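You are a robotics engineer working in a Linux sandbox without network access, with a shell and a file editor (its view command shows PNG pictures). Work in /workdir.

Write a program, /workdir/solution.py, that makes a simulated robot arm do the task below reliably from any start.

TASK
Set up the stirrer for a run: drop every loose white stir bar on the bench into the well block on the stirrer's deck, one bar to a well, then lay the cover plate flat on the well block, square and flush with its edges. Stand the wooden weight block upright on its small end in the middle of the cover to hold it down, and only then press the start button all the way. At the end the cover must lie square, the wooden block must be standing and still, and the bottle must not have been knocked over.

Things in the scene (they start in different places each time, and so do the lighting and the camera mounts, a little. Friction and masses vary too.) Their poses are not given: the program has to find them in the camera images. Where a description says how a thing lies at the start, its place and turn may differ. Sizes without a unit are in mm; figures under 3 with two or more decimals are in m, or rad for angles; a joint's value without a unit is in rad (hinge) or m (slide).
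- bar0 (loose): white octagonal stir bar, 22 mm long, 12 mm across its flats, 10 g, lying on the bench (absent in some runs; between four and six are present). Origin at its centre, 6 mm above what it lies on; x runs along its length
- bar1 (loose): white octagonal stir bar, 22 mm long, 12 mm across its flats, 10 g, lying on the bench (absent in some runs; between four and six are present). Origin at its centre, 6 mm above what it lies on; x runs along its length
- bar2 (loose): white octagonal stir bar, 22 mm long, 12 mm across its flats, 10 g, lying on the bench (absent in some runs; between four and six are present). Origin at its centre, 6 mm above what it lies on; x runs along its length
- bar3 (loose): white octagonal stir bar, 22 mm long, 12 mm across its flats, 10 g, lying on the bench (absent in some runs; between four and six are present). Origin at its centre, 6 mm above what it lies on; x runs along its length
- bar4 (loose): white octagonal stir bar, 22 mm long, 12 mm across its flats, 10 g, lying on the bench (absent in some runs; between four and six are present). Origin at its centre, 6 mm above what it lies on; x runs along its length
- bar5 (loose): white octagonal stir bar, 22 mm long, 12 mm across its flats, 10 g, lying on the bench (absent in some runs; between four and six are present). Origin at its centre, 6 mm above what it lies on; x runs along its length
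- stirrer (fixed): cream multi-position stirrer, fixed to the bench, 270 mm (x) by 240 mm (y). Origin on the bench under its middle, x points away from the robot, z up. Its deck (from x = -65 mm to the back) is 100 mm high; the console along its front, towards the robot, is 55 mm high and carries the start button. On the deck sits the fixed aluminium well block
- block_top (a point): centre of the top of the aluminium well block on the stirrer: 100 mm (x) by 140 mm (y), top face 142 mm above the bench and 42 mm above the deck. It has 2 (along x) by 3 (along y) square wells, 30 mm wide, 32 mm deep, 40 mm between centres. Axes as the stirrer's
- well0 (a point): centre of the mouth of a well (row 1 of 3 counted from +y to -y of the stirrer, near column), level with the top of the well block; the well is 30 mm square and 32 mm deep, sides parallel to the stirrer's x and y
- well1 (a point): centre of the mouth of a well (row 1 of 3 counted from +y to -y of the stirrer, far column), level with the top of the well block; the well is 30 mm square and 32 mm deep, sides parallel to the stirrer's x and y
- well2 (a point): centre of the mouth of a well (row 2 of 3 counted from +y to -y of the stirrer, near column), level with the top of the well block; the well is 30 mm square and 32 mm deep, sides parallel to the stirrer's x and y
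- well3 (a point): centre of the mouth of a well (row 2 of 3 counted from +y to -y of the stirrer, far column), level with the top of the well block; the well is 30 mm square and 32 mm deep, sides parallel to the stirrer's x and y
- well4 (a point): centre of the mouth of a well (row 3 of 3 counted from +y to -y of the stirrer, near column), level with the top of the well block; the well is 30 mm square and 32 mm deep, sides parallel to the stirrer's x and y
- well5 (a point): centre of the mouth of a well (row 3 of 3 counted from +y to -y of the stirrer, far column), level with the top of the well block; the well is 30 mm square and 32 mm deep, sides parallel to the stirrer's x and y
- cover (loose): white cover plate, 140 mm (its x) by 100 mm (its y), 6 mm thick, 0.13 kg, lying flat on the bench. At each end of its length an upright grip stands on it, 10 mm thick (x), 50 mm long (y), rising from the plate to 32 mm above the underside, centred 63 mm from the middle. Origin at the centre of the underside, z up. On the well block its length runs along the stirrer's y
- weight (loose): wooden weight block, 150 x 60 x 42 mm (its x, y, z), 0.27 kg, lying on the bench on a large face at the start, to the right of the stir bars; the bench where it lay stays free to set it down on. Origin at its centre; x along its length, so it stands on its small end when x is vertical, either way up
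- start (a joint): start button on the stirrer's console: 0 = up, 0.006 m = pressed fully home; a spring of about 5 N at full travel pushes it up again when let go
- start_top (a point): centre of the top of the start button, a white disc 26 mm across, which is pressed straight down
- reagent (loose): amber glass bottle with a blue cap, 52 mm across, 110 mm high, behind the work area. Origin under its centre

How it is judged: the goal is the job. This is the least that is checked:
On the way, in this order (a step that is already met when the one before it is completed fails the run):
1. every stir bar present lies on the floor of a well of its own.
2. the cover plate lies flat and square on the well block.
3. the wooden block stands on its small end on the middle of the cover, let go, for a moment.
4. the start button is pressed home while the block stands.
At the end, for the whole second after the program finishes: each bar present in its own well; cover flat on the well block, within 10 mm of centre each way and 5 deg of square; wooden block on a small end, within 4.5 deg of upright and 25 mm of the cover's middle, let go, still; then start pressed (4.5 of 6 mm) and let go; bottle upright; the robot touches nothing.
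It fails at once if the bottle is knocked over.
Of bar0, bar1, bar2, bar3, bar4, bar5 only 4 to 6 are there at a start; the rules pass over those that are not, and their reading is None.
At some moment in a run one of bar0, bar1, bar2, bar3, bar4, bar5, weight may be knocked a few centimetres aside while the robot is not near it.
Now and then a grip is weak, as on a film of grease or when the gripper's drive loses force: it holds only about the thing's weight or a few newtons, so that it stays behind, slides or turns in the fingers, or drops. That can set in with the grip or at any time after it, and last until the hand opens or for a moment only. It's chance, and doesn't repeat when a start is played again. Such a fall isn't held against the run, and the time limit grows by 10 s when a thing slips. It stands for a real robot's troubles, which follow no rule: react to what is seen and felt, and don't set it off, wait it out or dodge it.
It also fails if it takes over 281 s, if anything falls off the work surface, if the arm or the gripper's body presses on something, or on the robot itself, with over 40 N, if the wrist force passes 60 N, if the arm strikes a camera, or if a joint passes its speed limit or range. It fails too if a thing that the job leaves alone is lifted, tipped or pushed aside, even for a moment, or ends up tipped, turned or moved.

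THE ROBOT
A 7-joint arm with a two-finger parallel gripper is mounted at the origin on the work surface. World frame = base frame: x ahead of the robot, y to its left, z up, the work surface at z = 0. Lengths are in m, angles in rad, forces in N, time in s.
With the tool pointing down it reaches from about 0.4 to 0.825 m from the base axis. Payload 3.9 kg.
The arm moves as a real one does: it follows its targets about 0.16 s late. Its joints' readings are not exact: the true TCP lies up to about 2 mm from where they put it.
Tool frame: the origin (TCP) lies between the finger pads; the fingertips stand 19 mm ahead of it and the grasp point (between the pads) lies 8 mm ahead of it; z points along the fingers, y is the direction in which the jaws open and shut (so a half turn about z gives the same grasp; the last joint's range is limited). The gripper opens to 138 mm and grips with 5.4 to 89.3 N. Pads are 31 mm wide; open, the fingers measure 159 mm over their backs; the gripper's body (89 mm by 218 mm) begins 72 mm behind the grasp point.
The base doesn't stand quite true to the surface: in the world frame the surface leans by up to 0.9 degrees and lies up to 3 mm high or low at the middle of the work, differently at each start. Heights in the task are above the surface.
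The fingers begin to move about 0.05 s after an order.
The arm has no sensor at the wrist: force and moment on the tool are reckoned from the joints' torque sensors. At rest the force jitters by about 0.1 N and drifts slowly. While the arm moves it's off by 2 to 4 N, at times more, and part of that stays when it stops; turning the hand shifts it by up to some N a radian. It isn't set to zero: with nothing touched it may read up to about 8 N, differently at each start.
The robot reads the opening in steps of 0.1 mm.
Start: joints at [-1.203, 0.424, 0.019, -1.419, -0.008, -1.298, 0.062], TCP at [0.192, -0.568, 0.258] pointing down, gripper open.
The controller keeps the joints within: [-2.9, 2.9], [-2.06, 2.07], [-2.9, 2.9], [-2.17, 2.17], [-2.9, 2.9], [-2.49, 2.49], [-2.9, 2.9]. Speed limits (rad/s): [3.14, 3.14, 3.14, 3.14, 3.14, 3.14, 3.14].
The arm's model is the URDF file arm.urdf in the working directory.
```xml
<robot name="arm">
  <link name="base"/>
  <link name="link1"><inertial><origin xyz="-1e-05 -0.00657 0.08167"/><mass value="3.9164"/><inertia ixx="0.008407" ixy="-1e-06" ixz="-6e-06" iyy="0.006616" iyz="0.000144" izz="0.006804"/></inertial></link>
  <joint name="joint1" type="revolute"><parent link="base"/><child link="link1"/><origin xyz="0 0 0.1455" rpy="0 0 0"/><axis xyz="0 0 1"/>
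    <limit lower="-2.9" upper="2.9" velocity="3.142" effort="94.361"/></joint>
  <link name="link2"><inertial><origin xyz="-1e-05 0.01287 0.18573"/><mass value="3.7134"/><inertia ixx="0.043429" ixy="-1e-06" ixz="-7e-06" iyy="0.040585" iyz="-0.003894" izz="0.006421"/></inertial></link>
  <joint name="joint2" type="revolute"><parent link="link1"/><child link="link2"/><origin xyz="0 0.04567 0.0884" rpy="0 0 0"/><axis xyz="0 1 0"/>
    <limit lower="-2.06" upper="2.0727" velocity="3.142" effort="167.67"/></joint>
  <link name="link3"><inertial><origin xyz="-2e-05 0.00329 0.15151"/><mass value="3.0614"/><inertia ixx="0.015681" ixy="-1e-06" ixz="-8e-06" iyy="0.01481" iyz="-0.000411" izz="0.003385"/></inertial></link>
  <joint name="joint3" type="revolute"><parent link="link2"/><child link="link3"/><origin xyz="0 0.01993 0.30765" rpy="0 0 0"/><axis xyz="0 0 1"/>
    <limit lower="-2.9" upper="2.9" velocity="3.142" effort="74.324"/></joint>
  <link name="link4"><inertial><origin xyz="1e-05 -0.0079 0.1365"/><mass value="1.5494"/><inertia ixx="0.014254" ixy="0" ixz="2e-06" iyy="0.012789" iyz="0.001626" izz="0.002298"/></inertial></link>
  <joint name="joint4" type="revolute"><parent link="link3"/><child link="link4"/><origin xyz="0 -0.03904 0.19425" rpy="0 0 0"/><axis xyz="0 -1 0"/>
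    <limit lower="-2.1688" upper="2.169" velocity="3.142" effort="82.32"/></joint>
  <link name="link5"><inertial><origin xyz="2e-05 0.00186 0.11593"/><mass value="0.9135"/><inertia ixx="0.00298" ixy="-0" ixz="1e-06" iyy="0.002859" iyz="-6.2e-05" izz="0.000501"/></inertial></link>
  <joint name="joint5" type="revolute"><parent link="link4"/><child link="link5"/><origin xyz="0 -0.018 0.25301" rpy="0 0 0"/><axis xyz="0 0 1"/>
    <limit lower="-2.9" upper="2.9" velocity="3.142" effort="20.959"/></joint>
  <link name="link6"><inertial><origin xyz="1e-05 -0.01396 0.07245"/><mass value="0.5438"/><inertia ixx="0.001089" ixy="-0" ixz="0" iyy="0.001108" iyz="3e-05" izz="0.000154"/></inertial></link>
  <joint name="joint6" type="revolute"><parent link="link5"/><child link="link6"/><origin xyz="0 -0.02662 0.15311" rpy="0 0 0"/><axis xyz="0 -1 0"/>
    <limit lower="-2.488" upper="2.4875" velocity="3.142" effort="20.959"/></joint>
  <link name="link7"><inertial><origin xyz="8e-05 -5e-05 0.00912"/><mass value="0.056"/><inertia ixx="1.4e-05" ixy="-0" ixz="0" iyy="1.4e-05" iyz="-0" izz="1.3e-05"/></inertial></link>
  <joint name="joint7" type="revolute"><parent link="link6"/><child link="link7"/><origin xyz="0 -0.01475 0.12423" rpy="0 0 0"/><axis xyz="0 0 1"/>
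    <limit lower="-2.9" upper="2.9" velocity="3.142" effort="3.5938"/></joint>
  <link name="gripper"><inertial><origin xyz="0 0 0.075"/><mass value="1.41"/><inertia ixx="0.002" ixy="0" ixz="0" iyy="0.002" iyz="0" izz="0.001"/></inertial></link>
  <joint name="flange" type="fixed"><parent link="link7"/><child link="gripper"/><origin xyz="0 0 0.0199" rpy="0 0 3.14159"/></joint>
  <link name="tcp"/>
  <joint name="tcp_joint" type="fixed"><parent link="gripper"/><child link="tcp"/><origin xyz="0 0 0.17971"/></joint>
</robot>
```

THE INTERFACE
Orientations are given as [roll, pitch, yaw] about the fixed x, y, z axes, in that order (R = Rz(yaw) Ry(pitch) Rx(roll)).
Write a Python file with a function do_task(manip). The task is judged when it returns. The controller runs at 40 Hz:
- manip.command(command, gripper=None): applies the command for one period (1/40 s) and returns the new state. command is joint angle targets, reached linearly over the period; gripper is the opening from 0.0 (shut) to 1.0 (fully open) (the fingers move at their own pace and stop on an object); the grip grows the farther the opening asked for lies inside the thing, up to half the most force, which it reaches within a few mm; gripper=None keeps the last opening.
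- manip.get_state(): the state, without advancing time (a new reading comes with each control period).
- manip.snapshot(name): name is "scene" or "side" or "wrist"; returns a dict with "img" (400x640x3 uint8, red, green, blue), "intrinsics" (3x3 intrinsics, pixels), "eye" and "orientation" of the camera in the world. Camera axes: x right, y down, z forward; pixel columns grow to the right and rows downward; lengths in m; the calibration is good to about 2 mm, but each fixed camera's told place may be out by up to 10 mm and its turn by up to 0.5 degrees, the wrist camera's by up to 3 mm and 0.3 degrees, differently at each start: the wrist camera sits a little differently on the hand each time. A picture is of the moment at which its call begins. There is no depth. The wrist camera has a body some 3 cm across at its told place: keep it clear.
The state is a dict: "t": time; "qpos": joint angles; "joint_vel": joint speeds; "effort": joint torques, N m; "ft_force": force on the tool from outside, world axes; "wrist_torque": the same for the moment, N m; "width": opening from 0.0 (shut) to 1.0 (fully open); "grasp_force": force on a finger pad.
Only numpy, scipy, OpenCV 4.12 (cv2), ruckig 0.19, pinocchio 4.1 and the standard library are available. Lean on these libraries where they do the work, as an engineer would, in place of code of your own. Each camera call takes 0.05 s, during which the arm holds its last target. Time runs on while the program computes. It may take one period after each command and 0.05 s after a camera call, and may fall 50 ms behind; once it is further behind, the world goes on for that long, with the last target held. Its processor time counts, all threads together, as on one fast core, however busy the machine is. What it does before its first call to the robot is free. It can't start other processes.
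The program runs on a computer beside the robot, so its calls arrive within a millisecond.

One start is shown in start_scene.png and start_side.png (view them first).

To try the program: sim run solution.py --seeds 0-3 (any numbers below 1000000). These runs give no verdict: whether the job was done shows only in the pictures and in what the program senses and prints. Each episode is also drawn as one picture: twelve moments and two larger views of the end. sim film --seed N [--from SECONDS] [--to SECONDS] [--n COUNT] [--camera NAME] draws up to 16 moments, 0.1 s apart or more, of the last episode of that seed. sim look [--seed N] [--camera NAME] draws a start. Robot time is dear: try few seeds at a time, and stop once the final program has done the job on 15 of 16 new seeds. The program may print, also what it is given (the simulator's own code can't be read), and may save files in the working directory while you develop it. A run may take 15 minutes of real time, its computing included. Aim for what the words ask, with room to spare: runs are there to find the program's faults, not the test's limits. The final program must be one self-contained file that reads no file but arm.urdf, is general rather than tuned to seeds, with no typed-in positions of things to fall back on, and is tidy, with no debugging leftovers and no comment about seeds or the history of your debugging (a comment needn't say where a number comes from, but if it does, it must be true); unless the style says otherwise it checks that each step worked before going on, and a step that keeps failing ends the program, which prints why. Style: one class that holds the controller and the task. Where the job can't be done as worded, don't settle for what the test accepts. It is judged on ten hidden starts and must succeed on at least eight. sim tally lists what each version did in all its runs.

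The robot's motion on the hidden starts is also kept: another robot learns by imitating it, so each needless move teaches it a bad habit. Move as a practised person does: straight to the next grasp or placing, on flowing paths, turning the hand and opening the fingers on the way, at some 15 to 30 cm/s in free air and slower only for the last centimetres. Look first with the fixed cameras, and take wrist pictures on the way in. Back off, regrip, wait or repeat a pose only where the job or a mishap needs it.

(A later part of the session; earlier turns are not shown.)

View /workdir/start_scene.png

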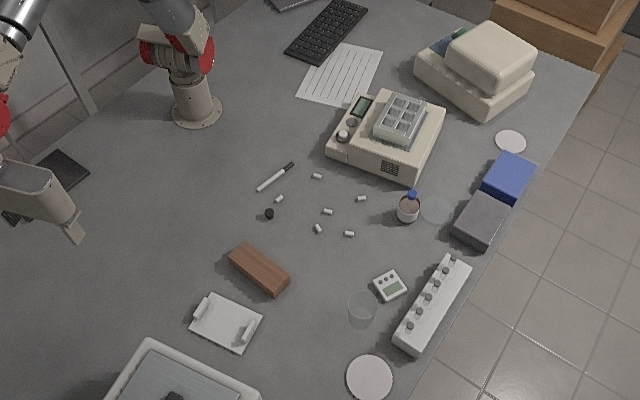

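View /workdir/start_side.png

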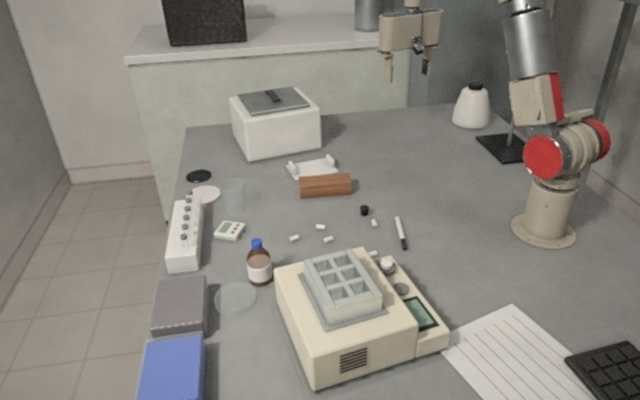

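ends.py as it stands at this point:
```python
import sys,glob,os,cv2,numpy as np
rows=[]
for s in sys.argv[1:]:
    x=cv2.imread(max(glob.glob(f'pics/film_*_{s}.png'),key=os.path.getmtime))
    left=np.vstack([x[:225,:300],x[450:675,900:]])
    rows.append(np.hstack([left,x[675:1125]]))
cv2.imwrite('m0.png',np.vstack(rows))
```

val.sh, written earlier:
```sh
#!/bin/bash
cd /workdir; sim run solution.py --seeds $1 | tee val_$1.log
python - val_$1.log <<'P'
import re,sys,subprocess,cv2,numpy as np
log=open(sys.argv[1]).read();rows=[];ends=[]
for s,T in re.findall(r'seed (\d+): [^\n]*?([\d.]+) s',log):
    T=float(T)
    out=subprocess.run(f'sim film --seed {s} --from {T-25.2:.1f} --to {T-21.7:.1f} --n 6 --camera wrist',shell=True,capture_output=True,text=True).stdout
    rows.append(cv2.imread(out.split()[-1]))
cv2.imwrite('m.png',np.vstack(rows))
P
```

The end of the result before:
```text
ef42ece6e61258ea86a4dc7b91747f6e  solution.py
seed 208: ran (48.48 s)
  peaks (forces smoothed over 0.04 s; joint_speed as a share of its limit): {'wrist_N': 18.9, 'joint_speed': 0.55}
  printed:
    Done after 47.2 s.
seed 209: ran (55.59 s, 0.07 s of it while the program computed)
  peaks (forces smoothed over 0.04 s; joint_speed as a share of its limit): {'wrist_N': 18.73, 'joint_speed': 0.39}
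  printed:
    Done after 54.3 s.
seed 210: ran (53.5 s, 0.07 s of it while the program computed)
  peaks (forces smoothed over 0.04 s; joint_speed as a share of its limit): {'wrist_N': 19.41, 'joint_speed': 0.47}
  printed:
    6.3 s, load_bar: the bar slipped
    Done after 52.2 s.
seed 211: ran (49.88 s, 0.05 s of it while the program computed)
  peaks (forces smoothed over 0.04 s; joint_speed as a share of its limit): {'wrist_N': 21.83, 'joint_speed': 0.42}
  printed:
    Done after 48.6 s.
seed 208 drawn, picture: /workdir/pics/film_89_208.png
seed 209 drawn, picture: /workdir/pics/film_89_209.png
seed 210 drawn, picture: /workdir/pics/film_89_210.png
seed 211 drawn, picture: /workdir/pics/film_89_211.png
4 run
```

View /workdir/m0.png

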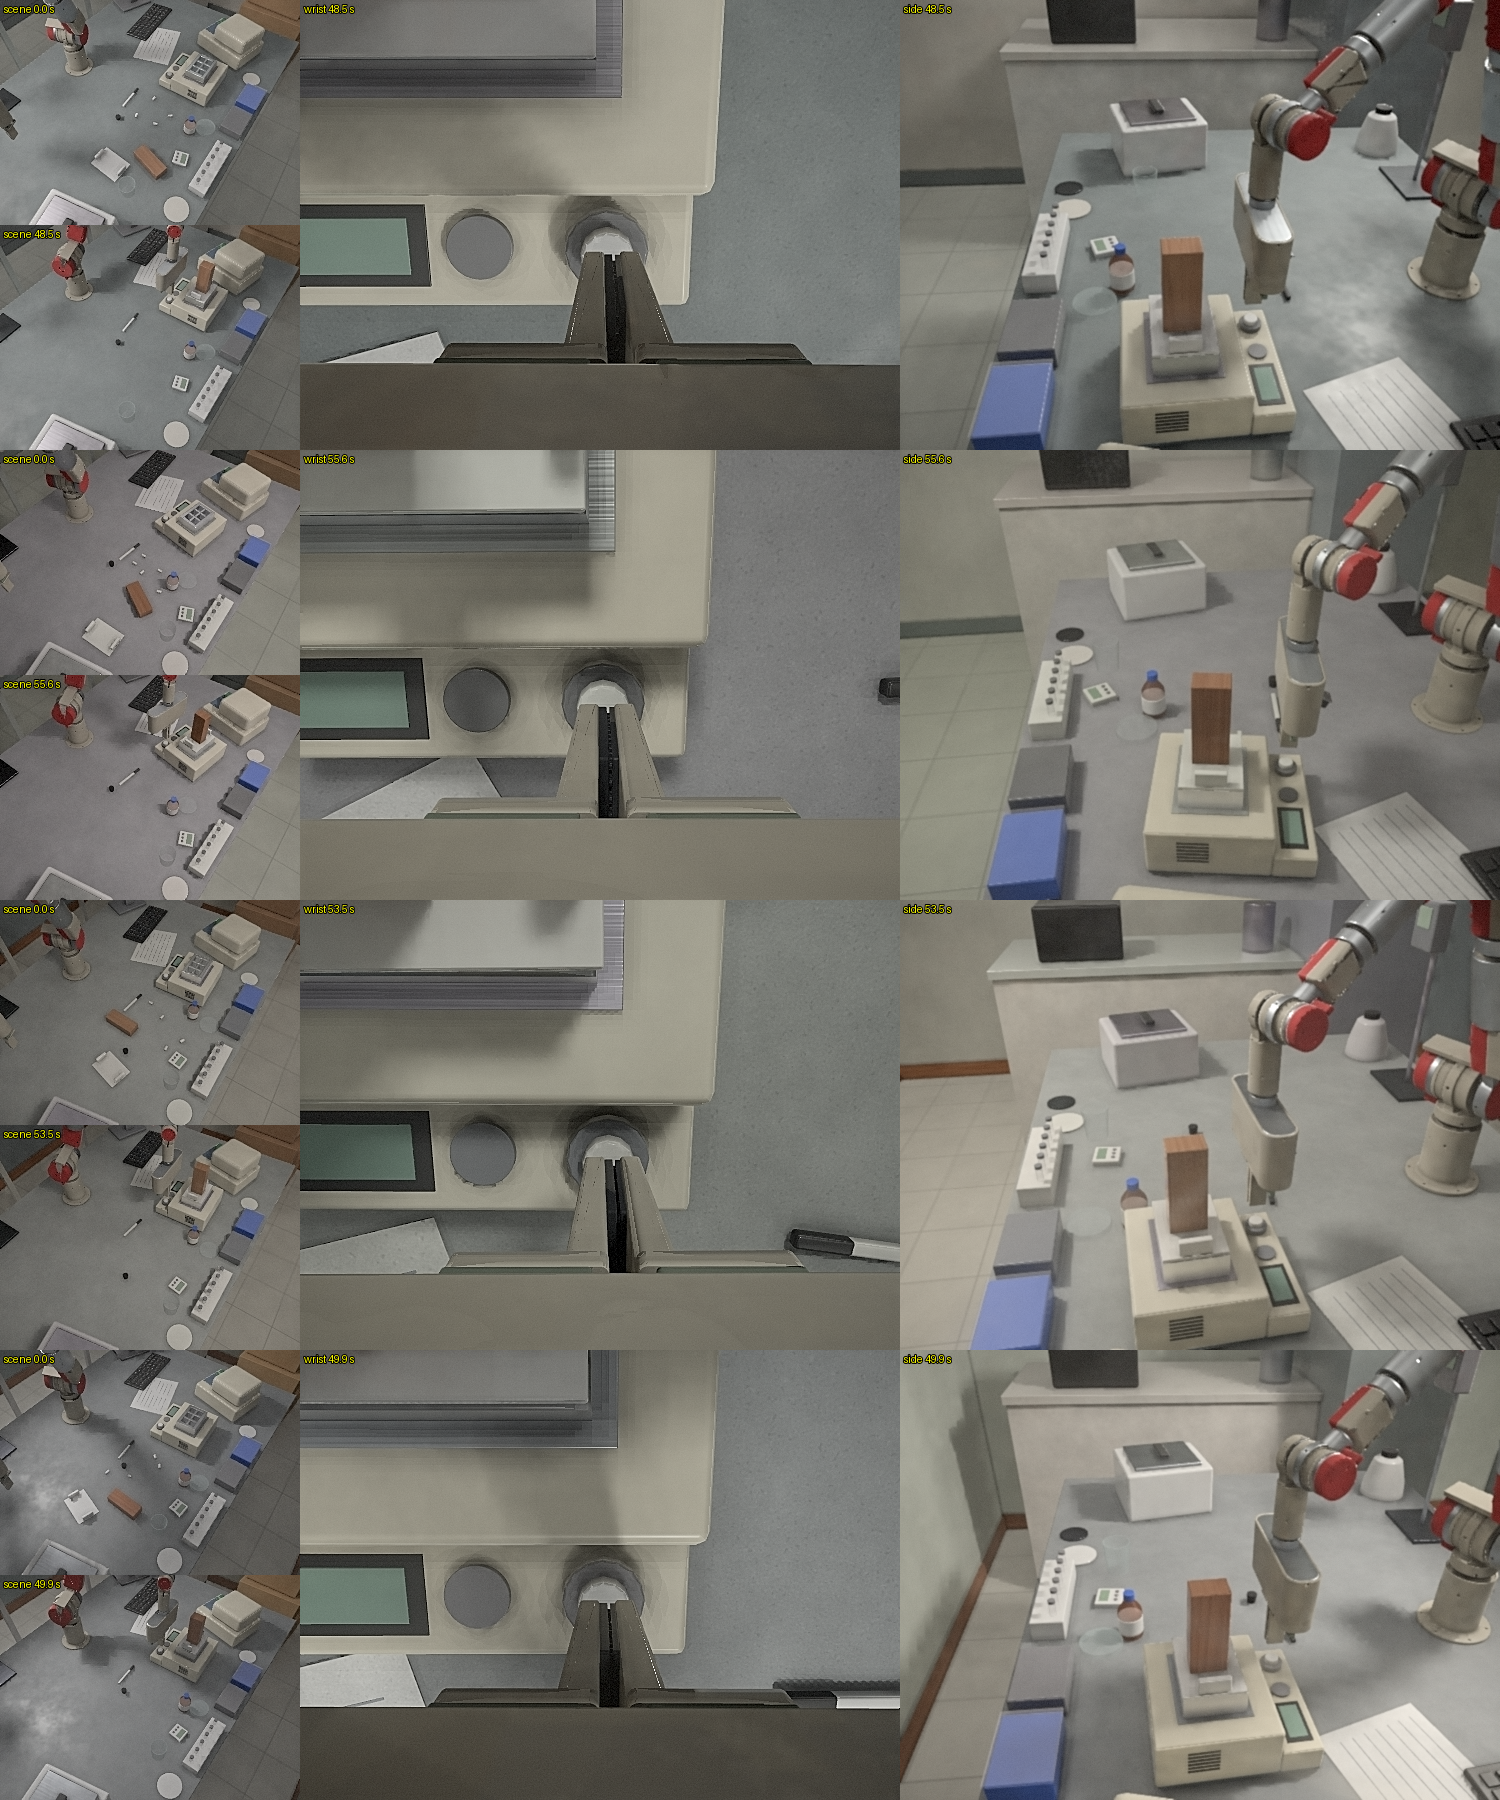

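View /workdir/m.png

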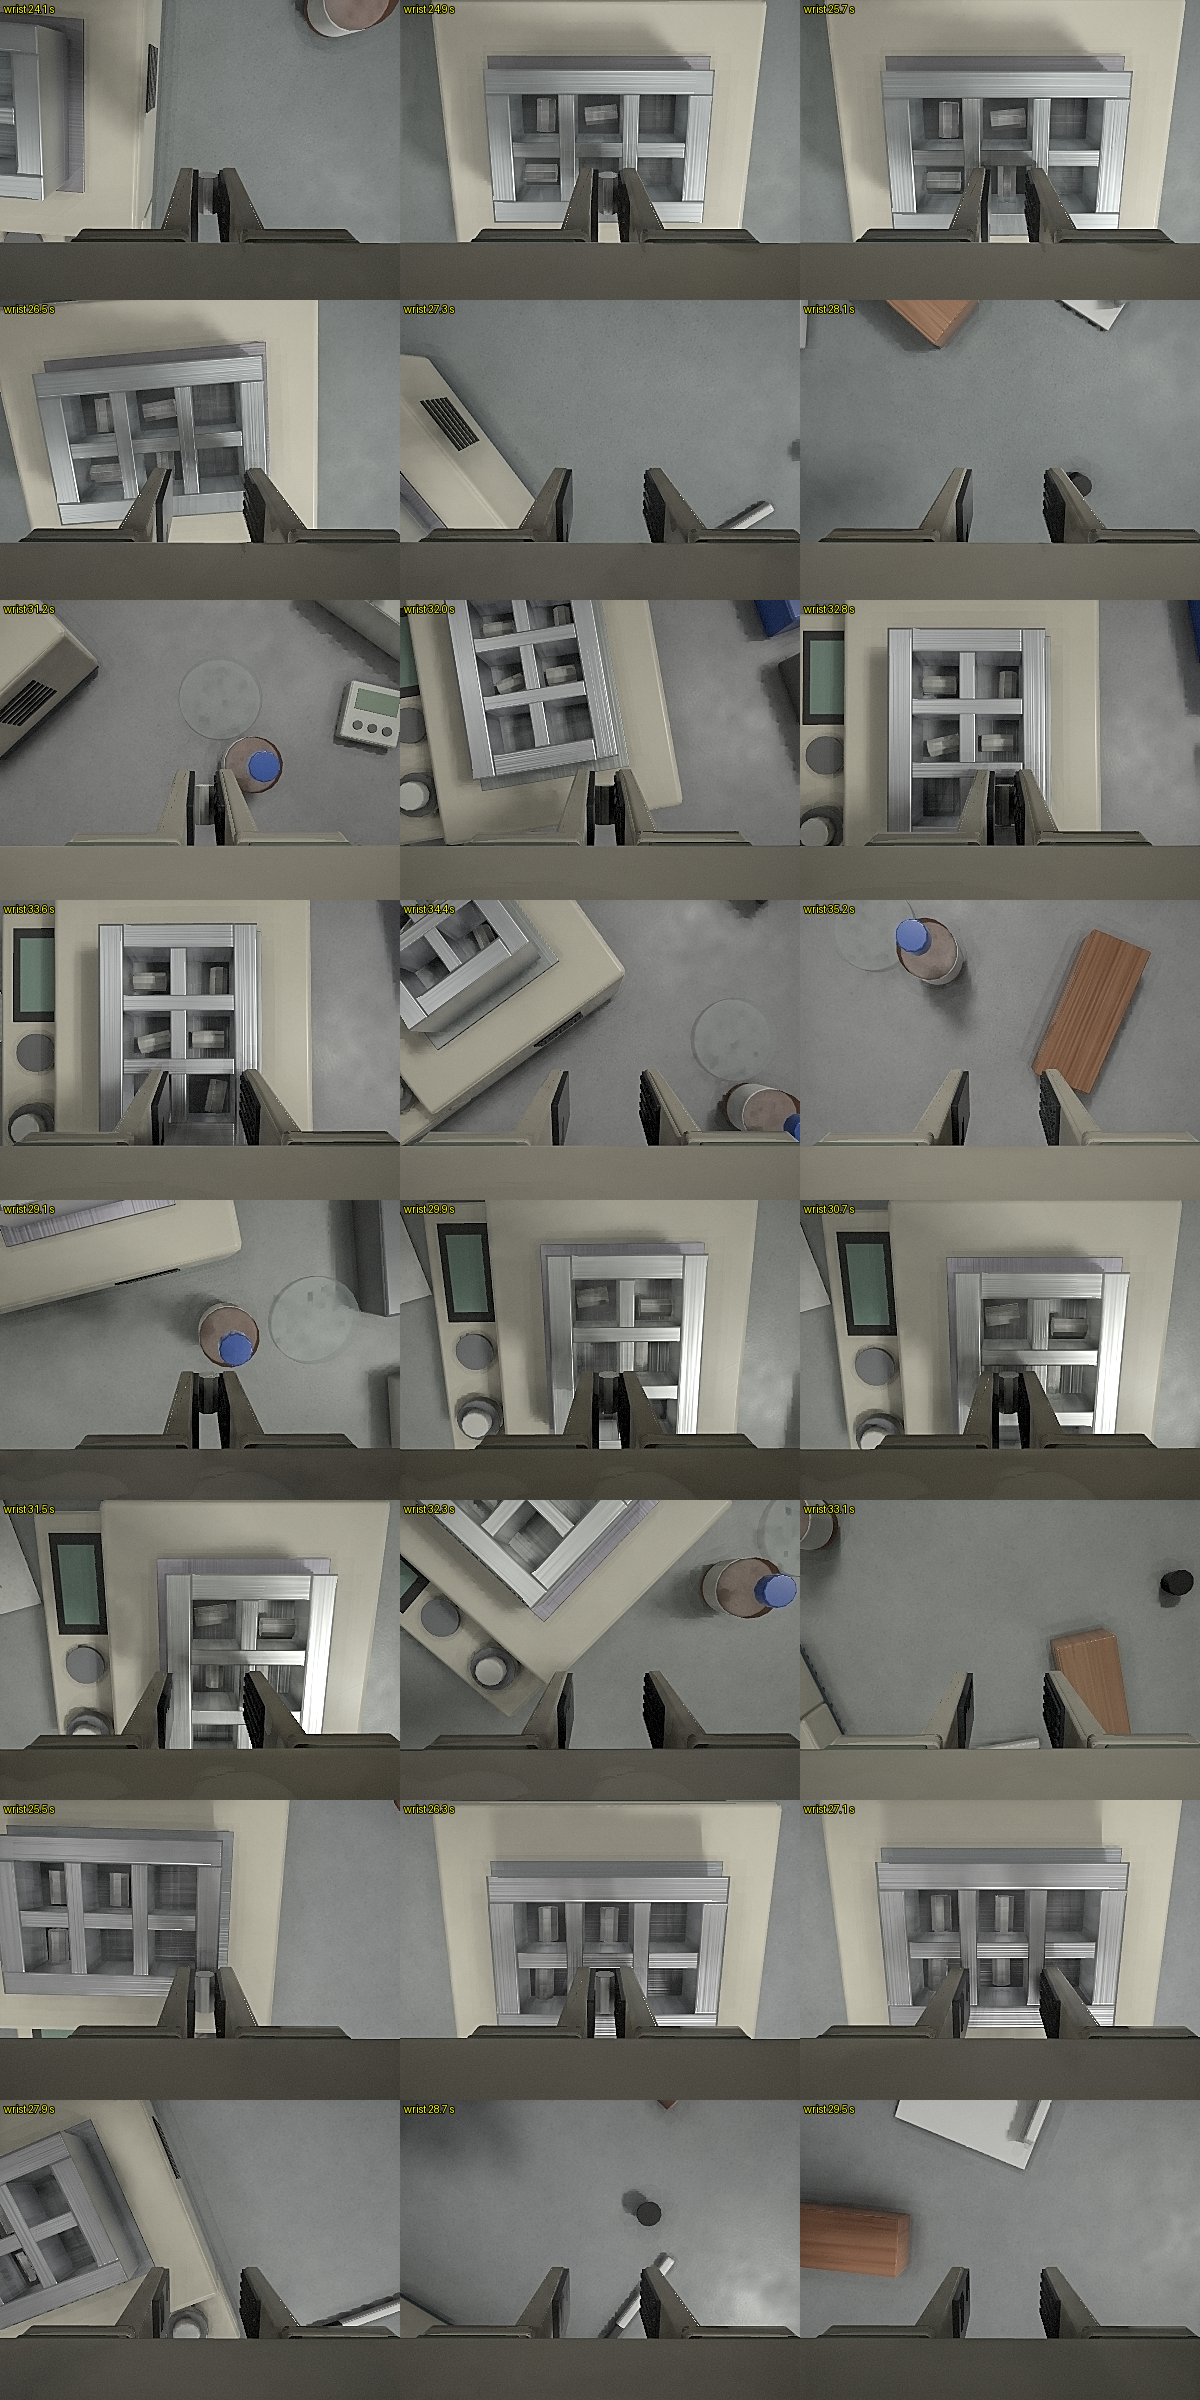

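```bash
cd /workdir && f=$(sim film --seed 210 --from 29.5 --to 32.0 --n 12 --camera wrist | awk '{print $2}'); cp $f m1.png; ./val.sh 212-215; python ends.py 212 213 214 215
```

View /workdir/m1.png

View /workdir/m0.png

View /workdir/m.png

```text
seed 212: ran (58.01 s, 0.06 s of it while the program computed)
  peaks (forces smoothed over 0.04 s; joint_speed as a share of its limit): {'wrist_N': 15.63, 'joint_speed': 0.41}
  printed:
    4.6 s, load_bar: the bar is not where it seemed to be
    27.9 s, load_bar: the bar slipped
    Done after 56.7 s.
seed 213: ran (58.94 s, 0.09 s of it while the program computed)
  peaks (forces smoothed over 0.04 s; joint_speed as a share of its limit): {'wrist_N': 17.48, 'joint_speed': 0.5}
  printed:
    Done after 57.6 s.
seed 214: ran (46.98 s, 0.07 s of it while the program computed)
  peaks (forces smoothed over 0.04 s; joint_speed as a share of its limit): {'wrist_N': 20.47, 'joint_speed': 0.61}
  printed:
    Done after 45.7 s.
seed 215: ran (51.53 s, 0.08 s of it while the program computed)
  peaks (forces smoothed over 0.04 s; joint_speed as a share of its limit): {'wrist_N': 23.0, 'joint_speed': 0.43}
  printed:
    Done after 50.2 s.
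seed 212 drawn, picture: /workdir/pics/film_93_212.png
seed 213 drawn, picture: /workdir/pics/film_93_213.png
seed 214 drawn, picture: /workdir/pics/film_93_214.png
seed 215 drawn, picture: /workdir/pics/film_93_215.png
4 run
```

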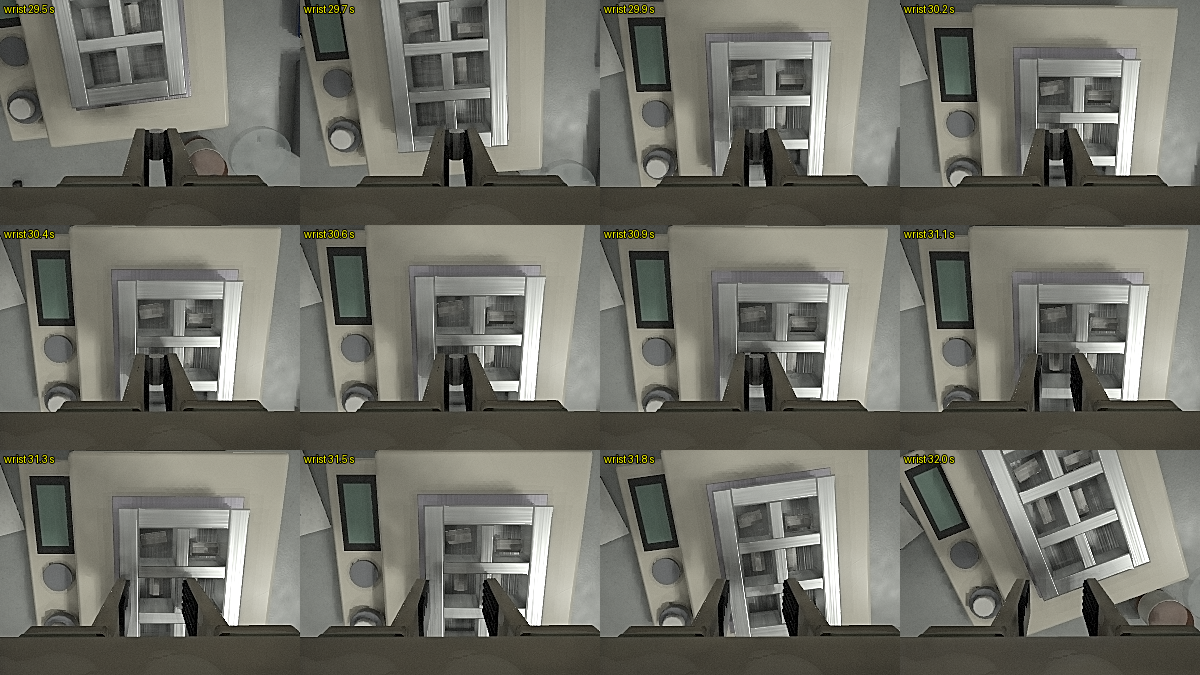

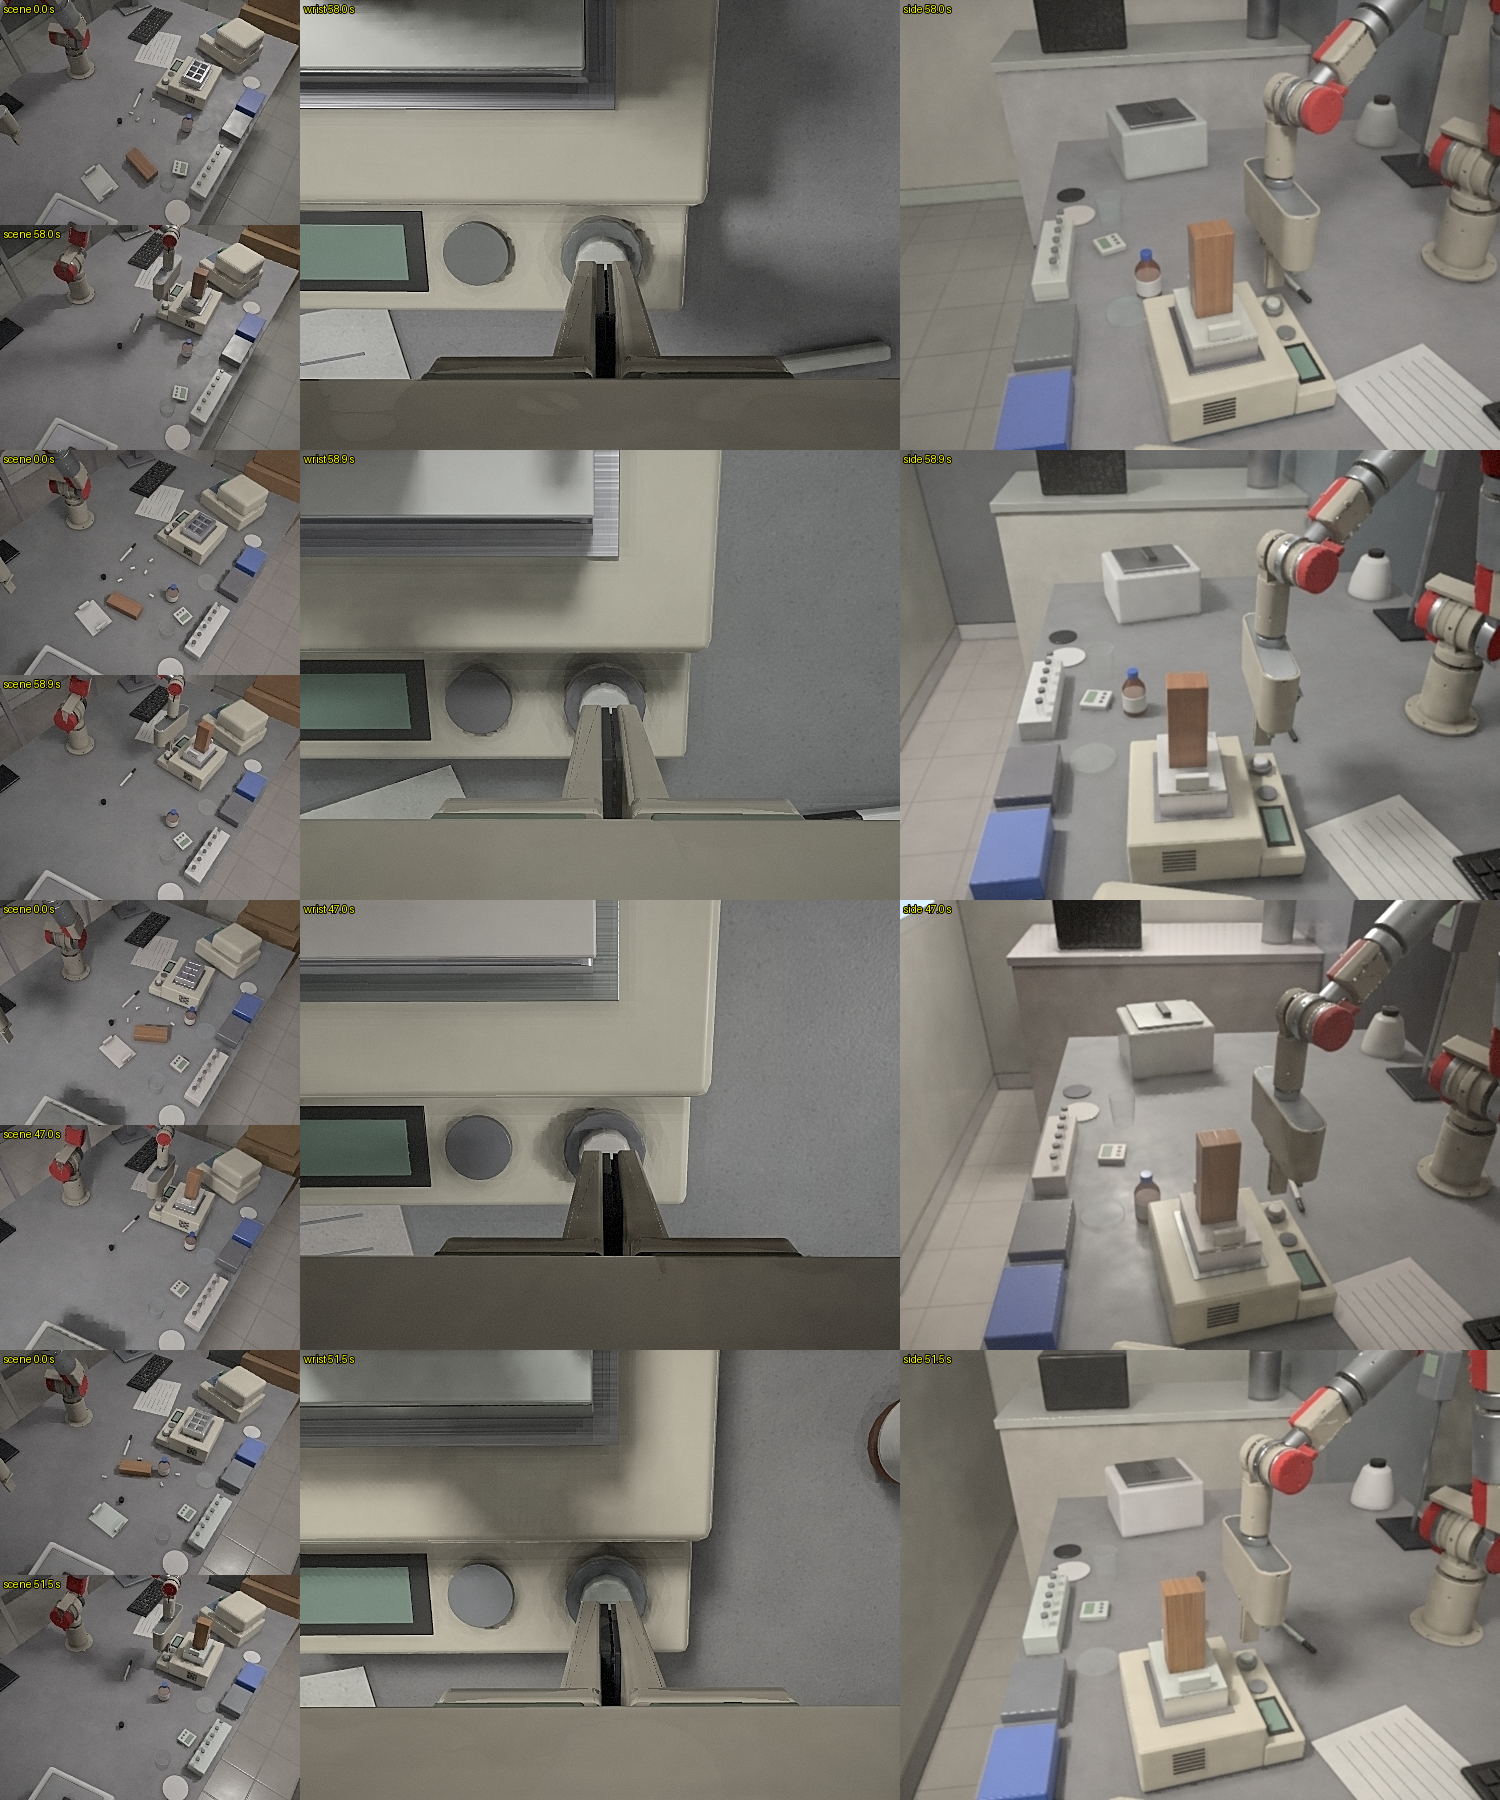

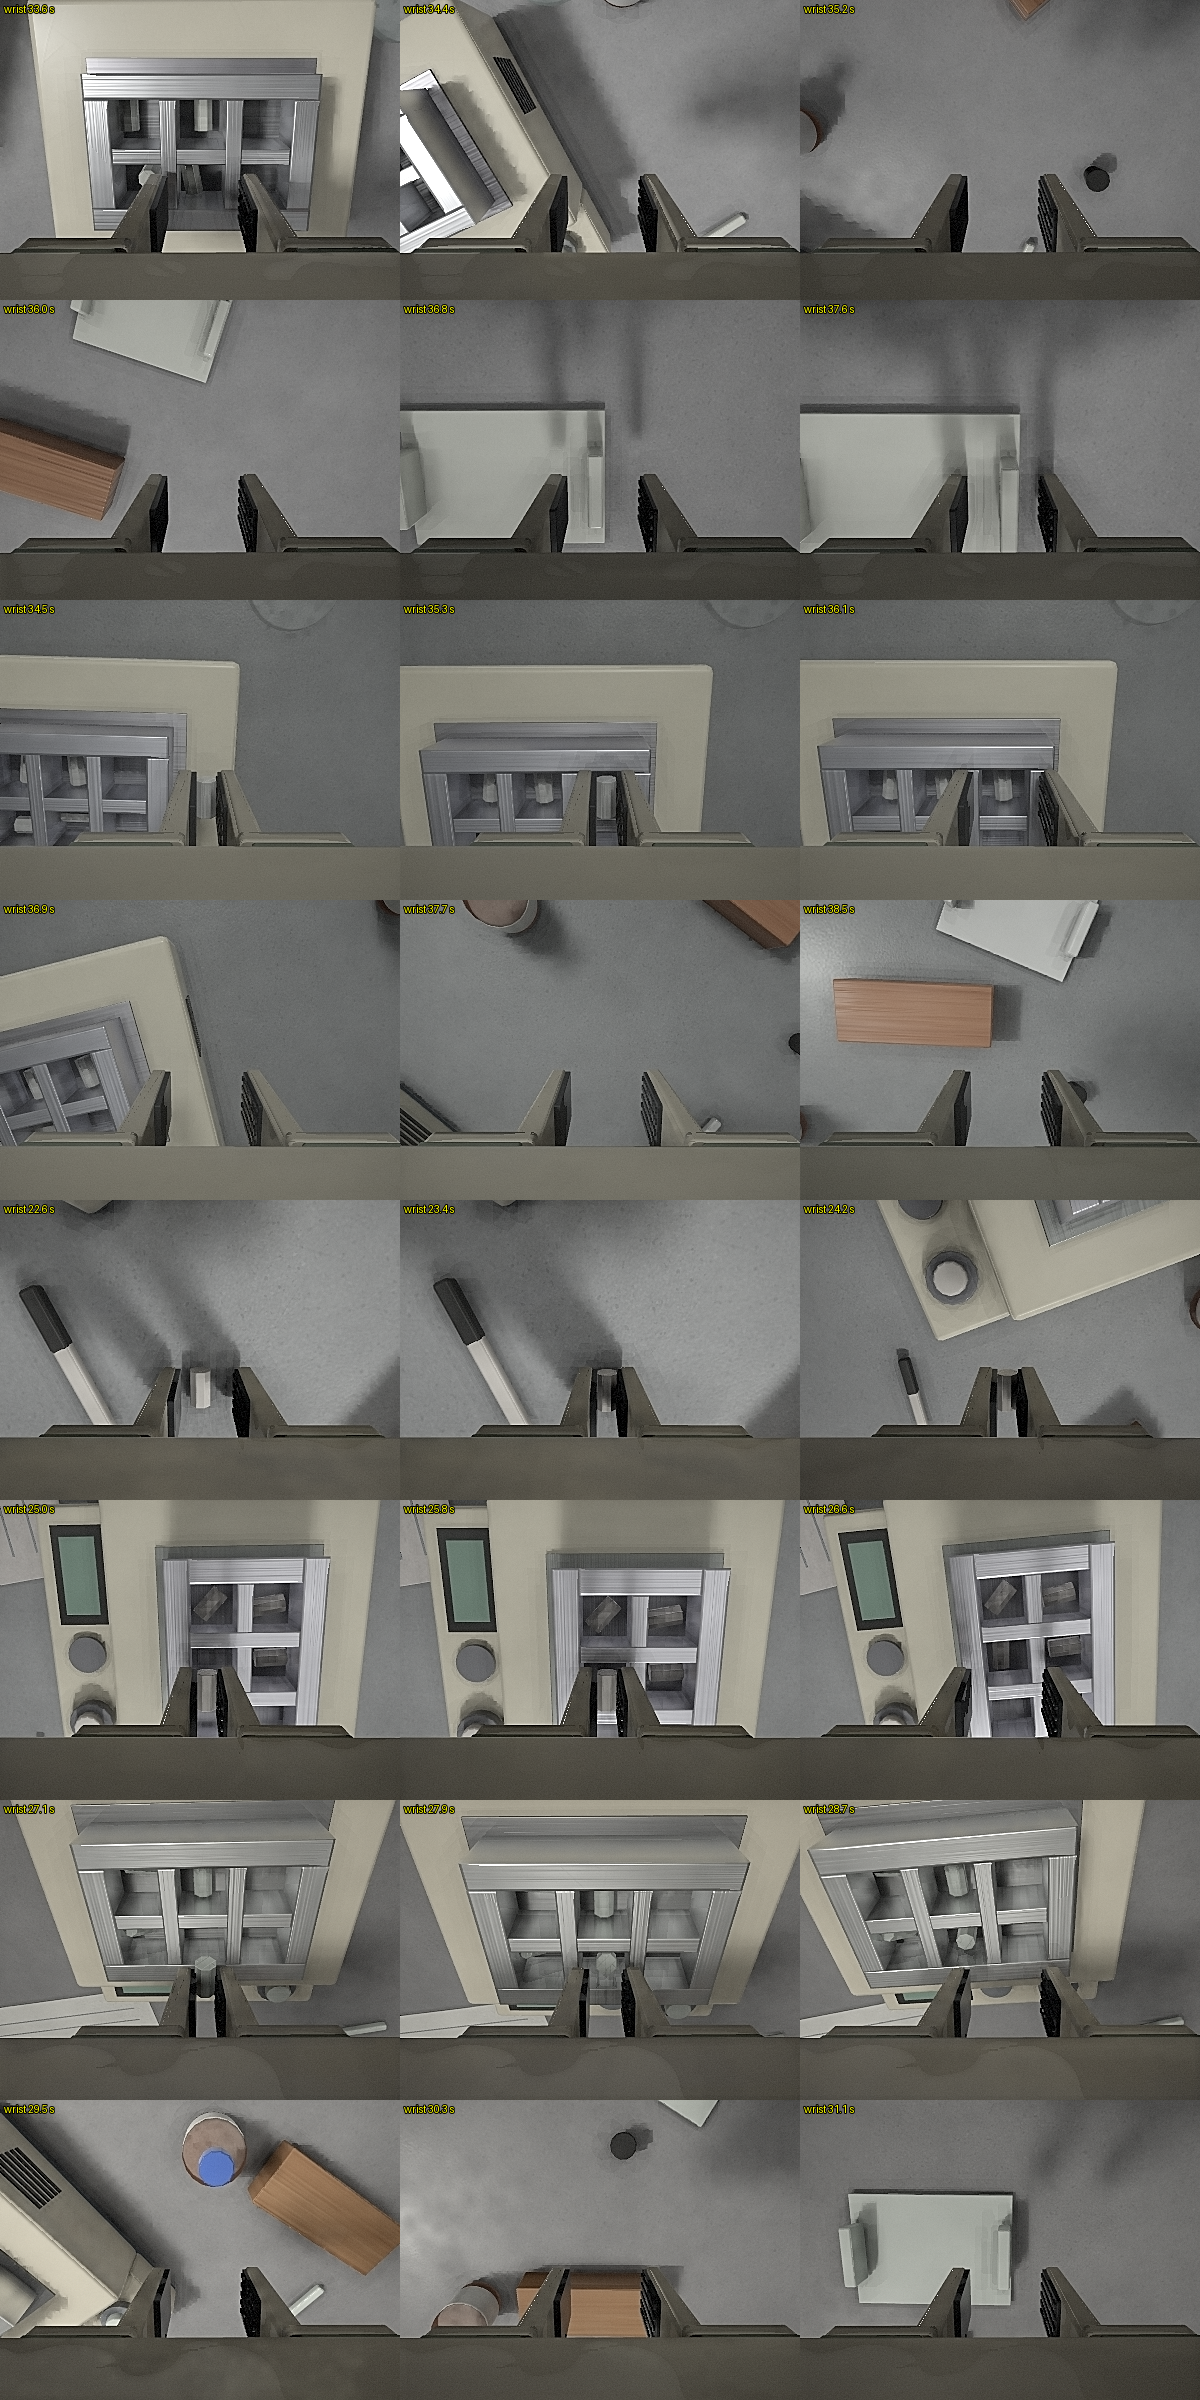

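```bash
cd /workdir && f=$(sim film --seed 212 --from 9 --to 33 --n 16 --camera wrist | awk '{print $2}'); cp $f m1.png; f=$(sim film --seed 215 --from 24.5 --to 29.0 --n 16 --camera wrist | awk '{print $2}'); cp $f m.png;  f=$(sim film --seed 212 --from 32 --to 33.5 --n 4 --camera wrist | awk '{print $2}'); cp $f m0.png
```

View /workdir/m1.png

View /workdir/m0.png

View /workdir/m.png

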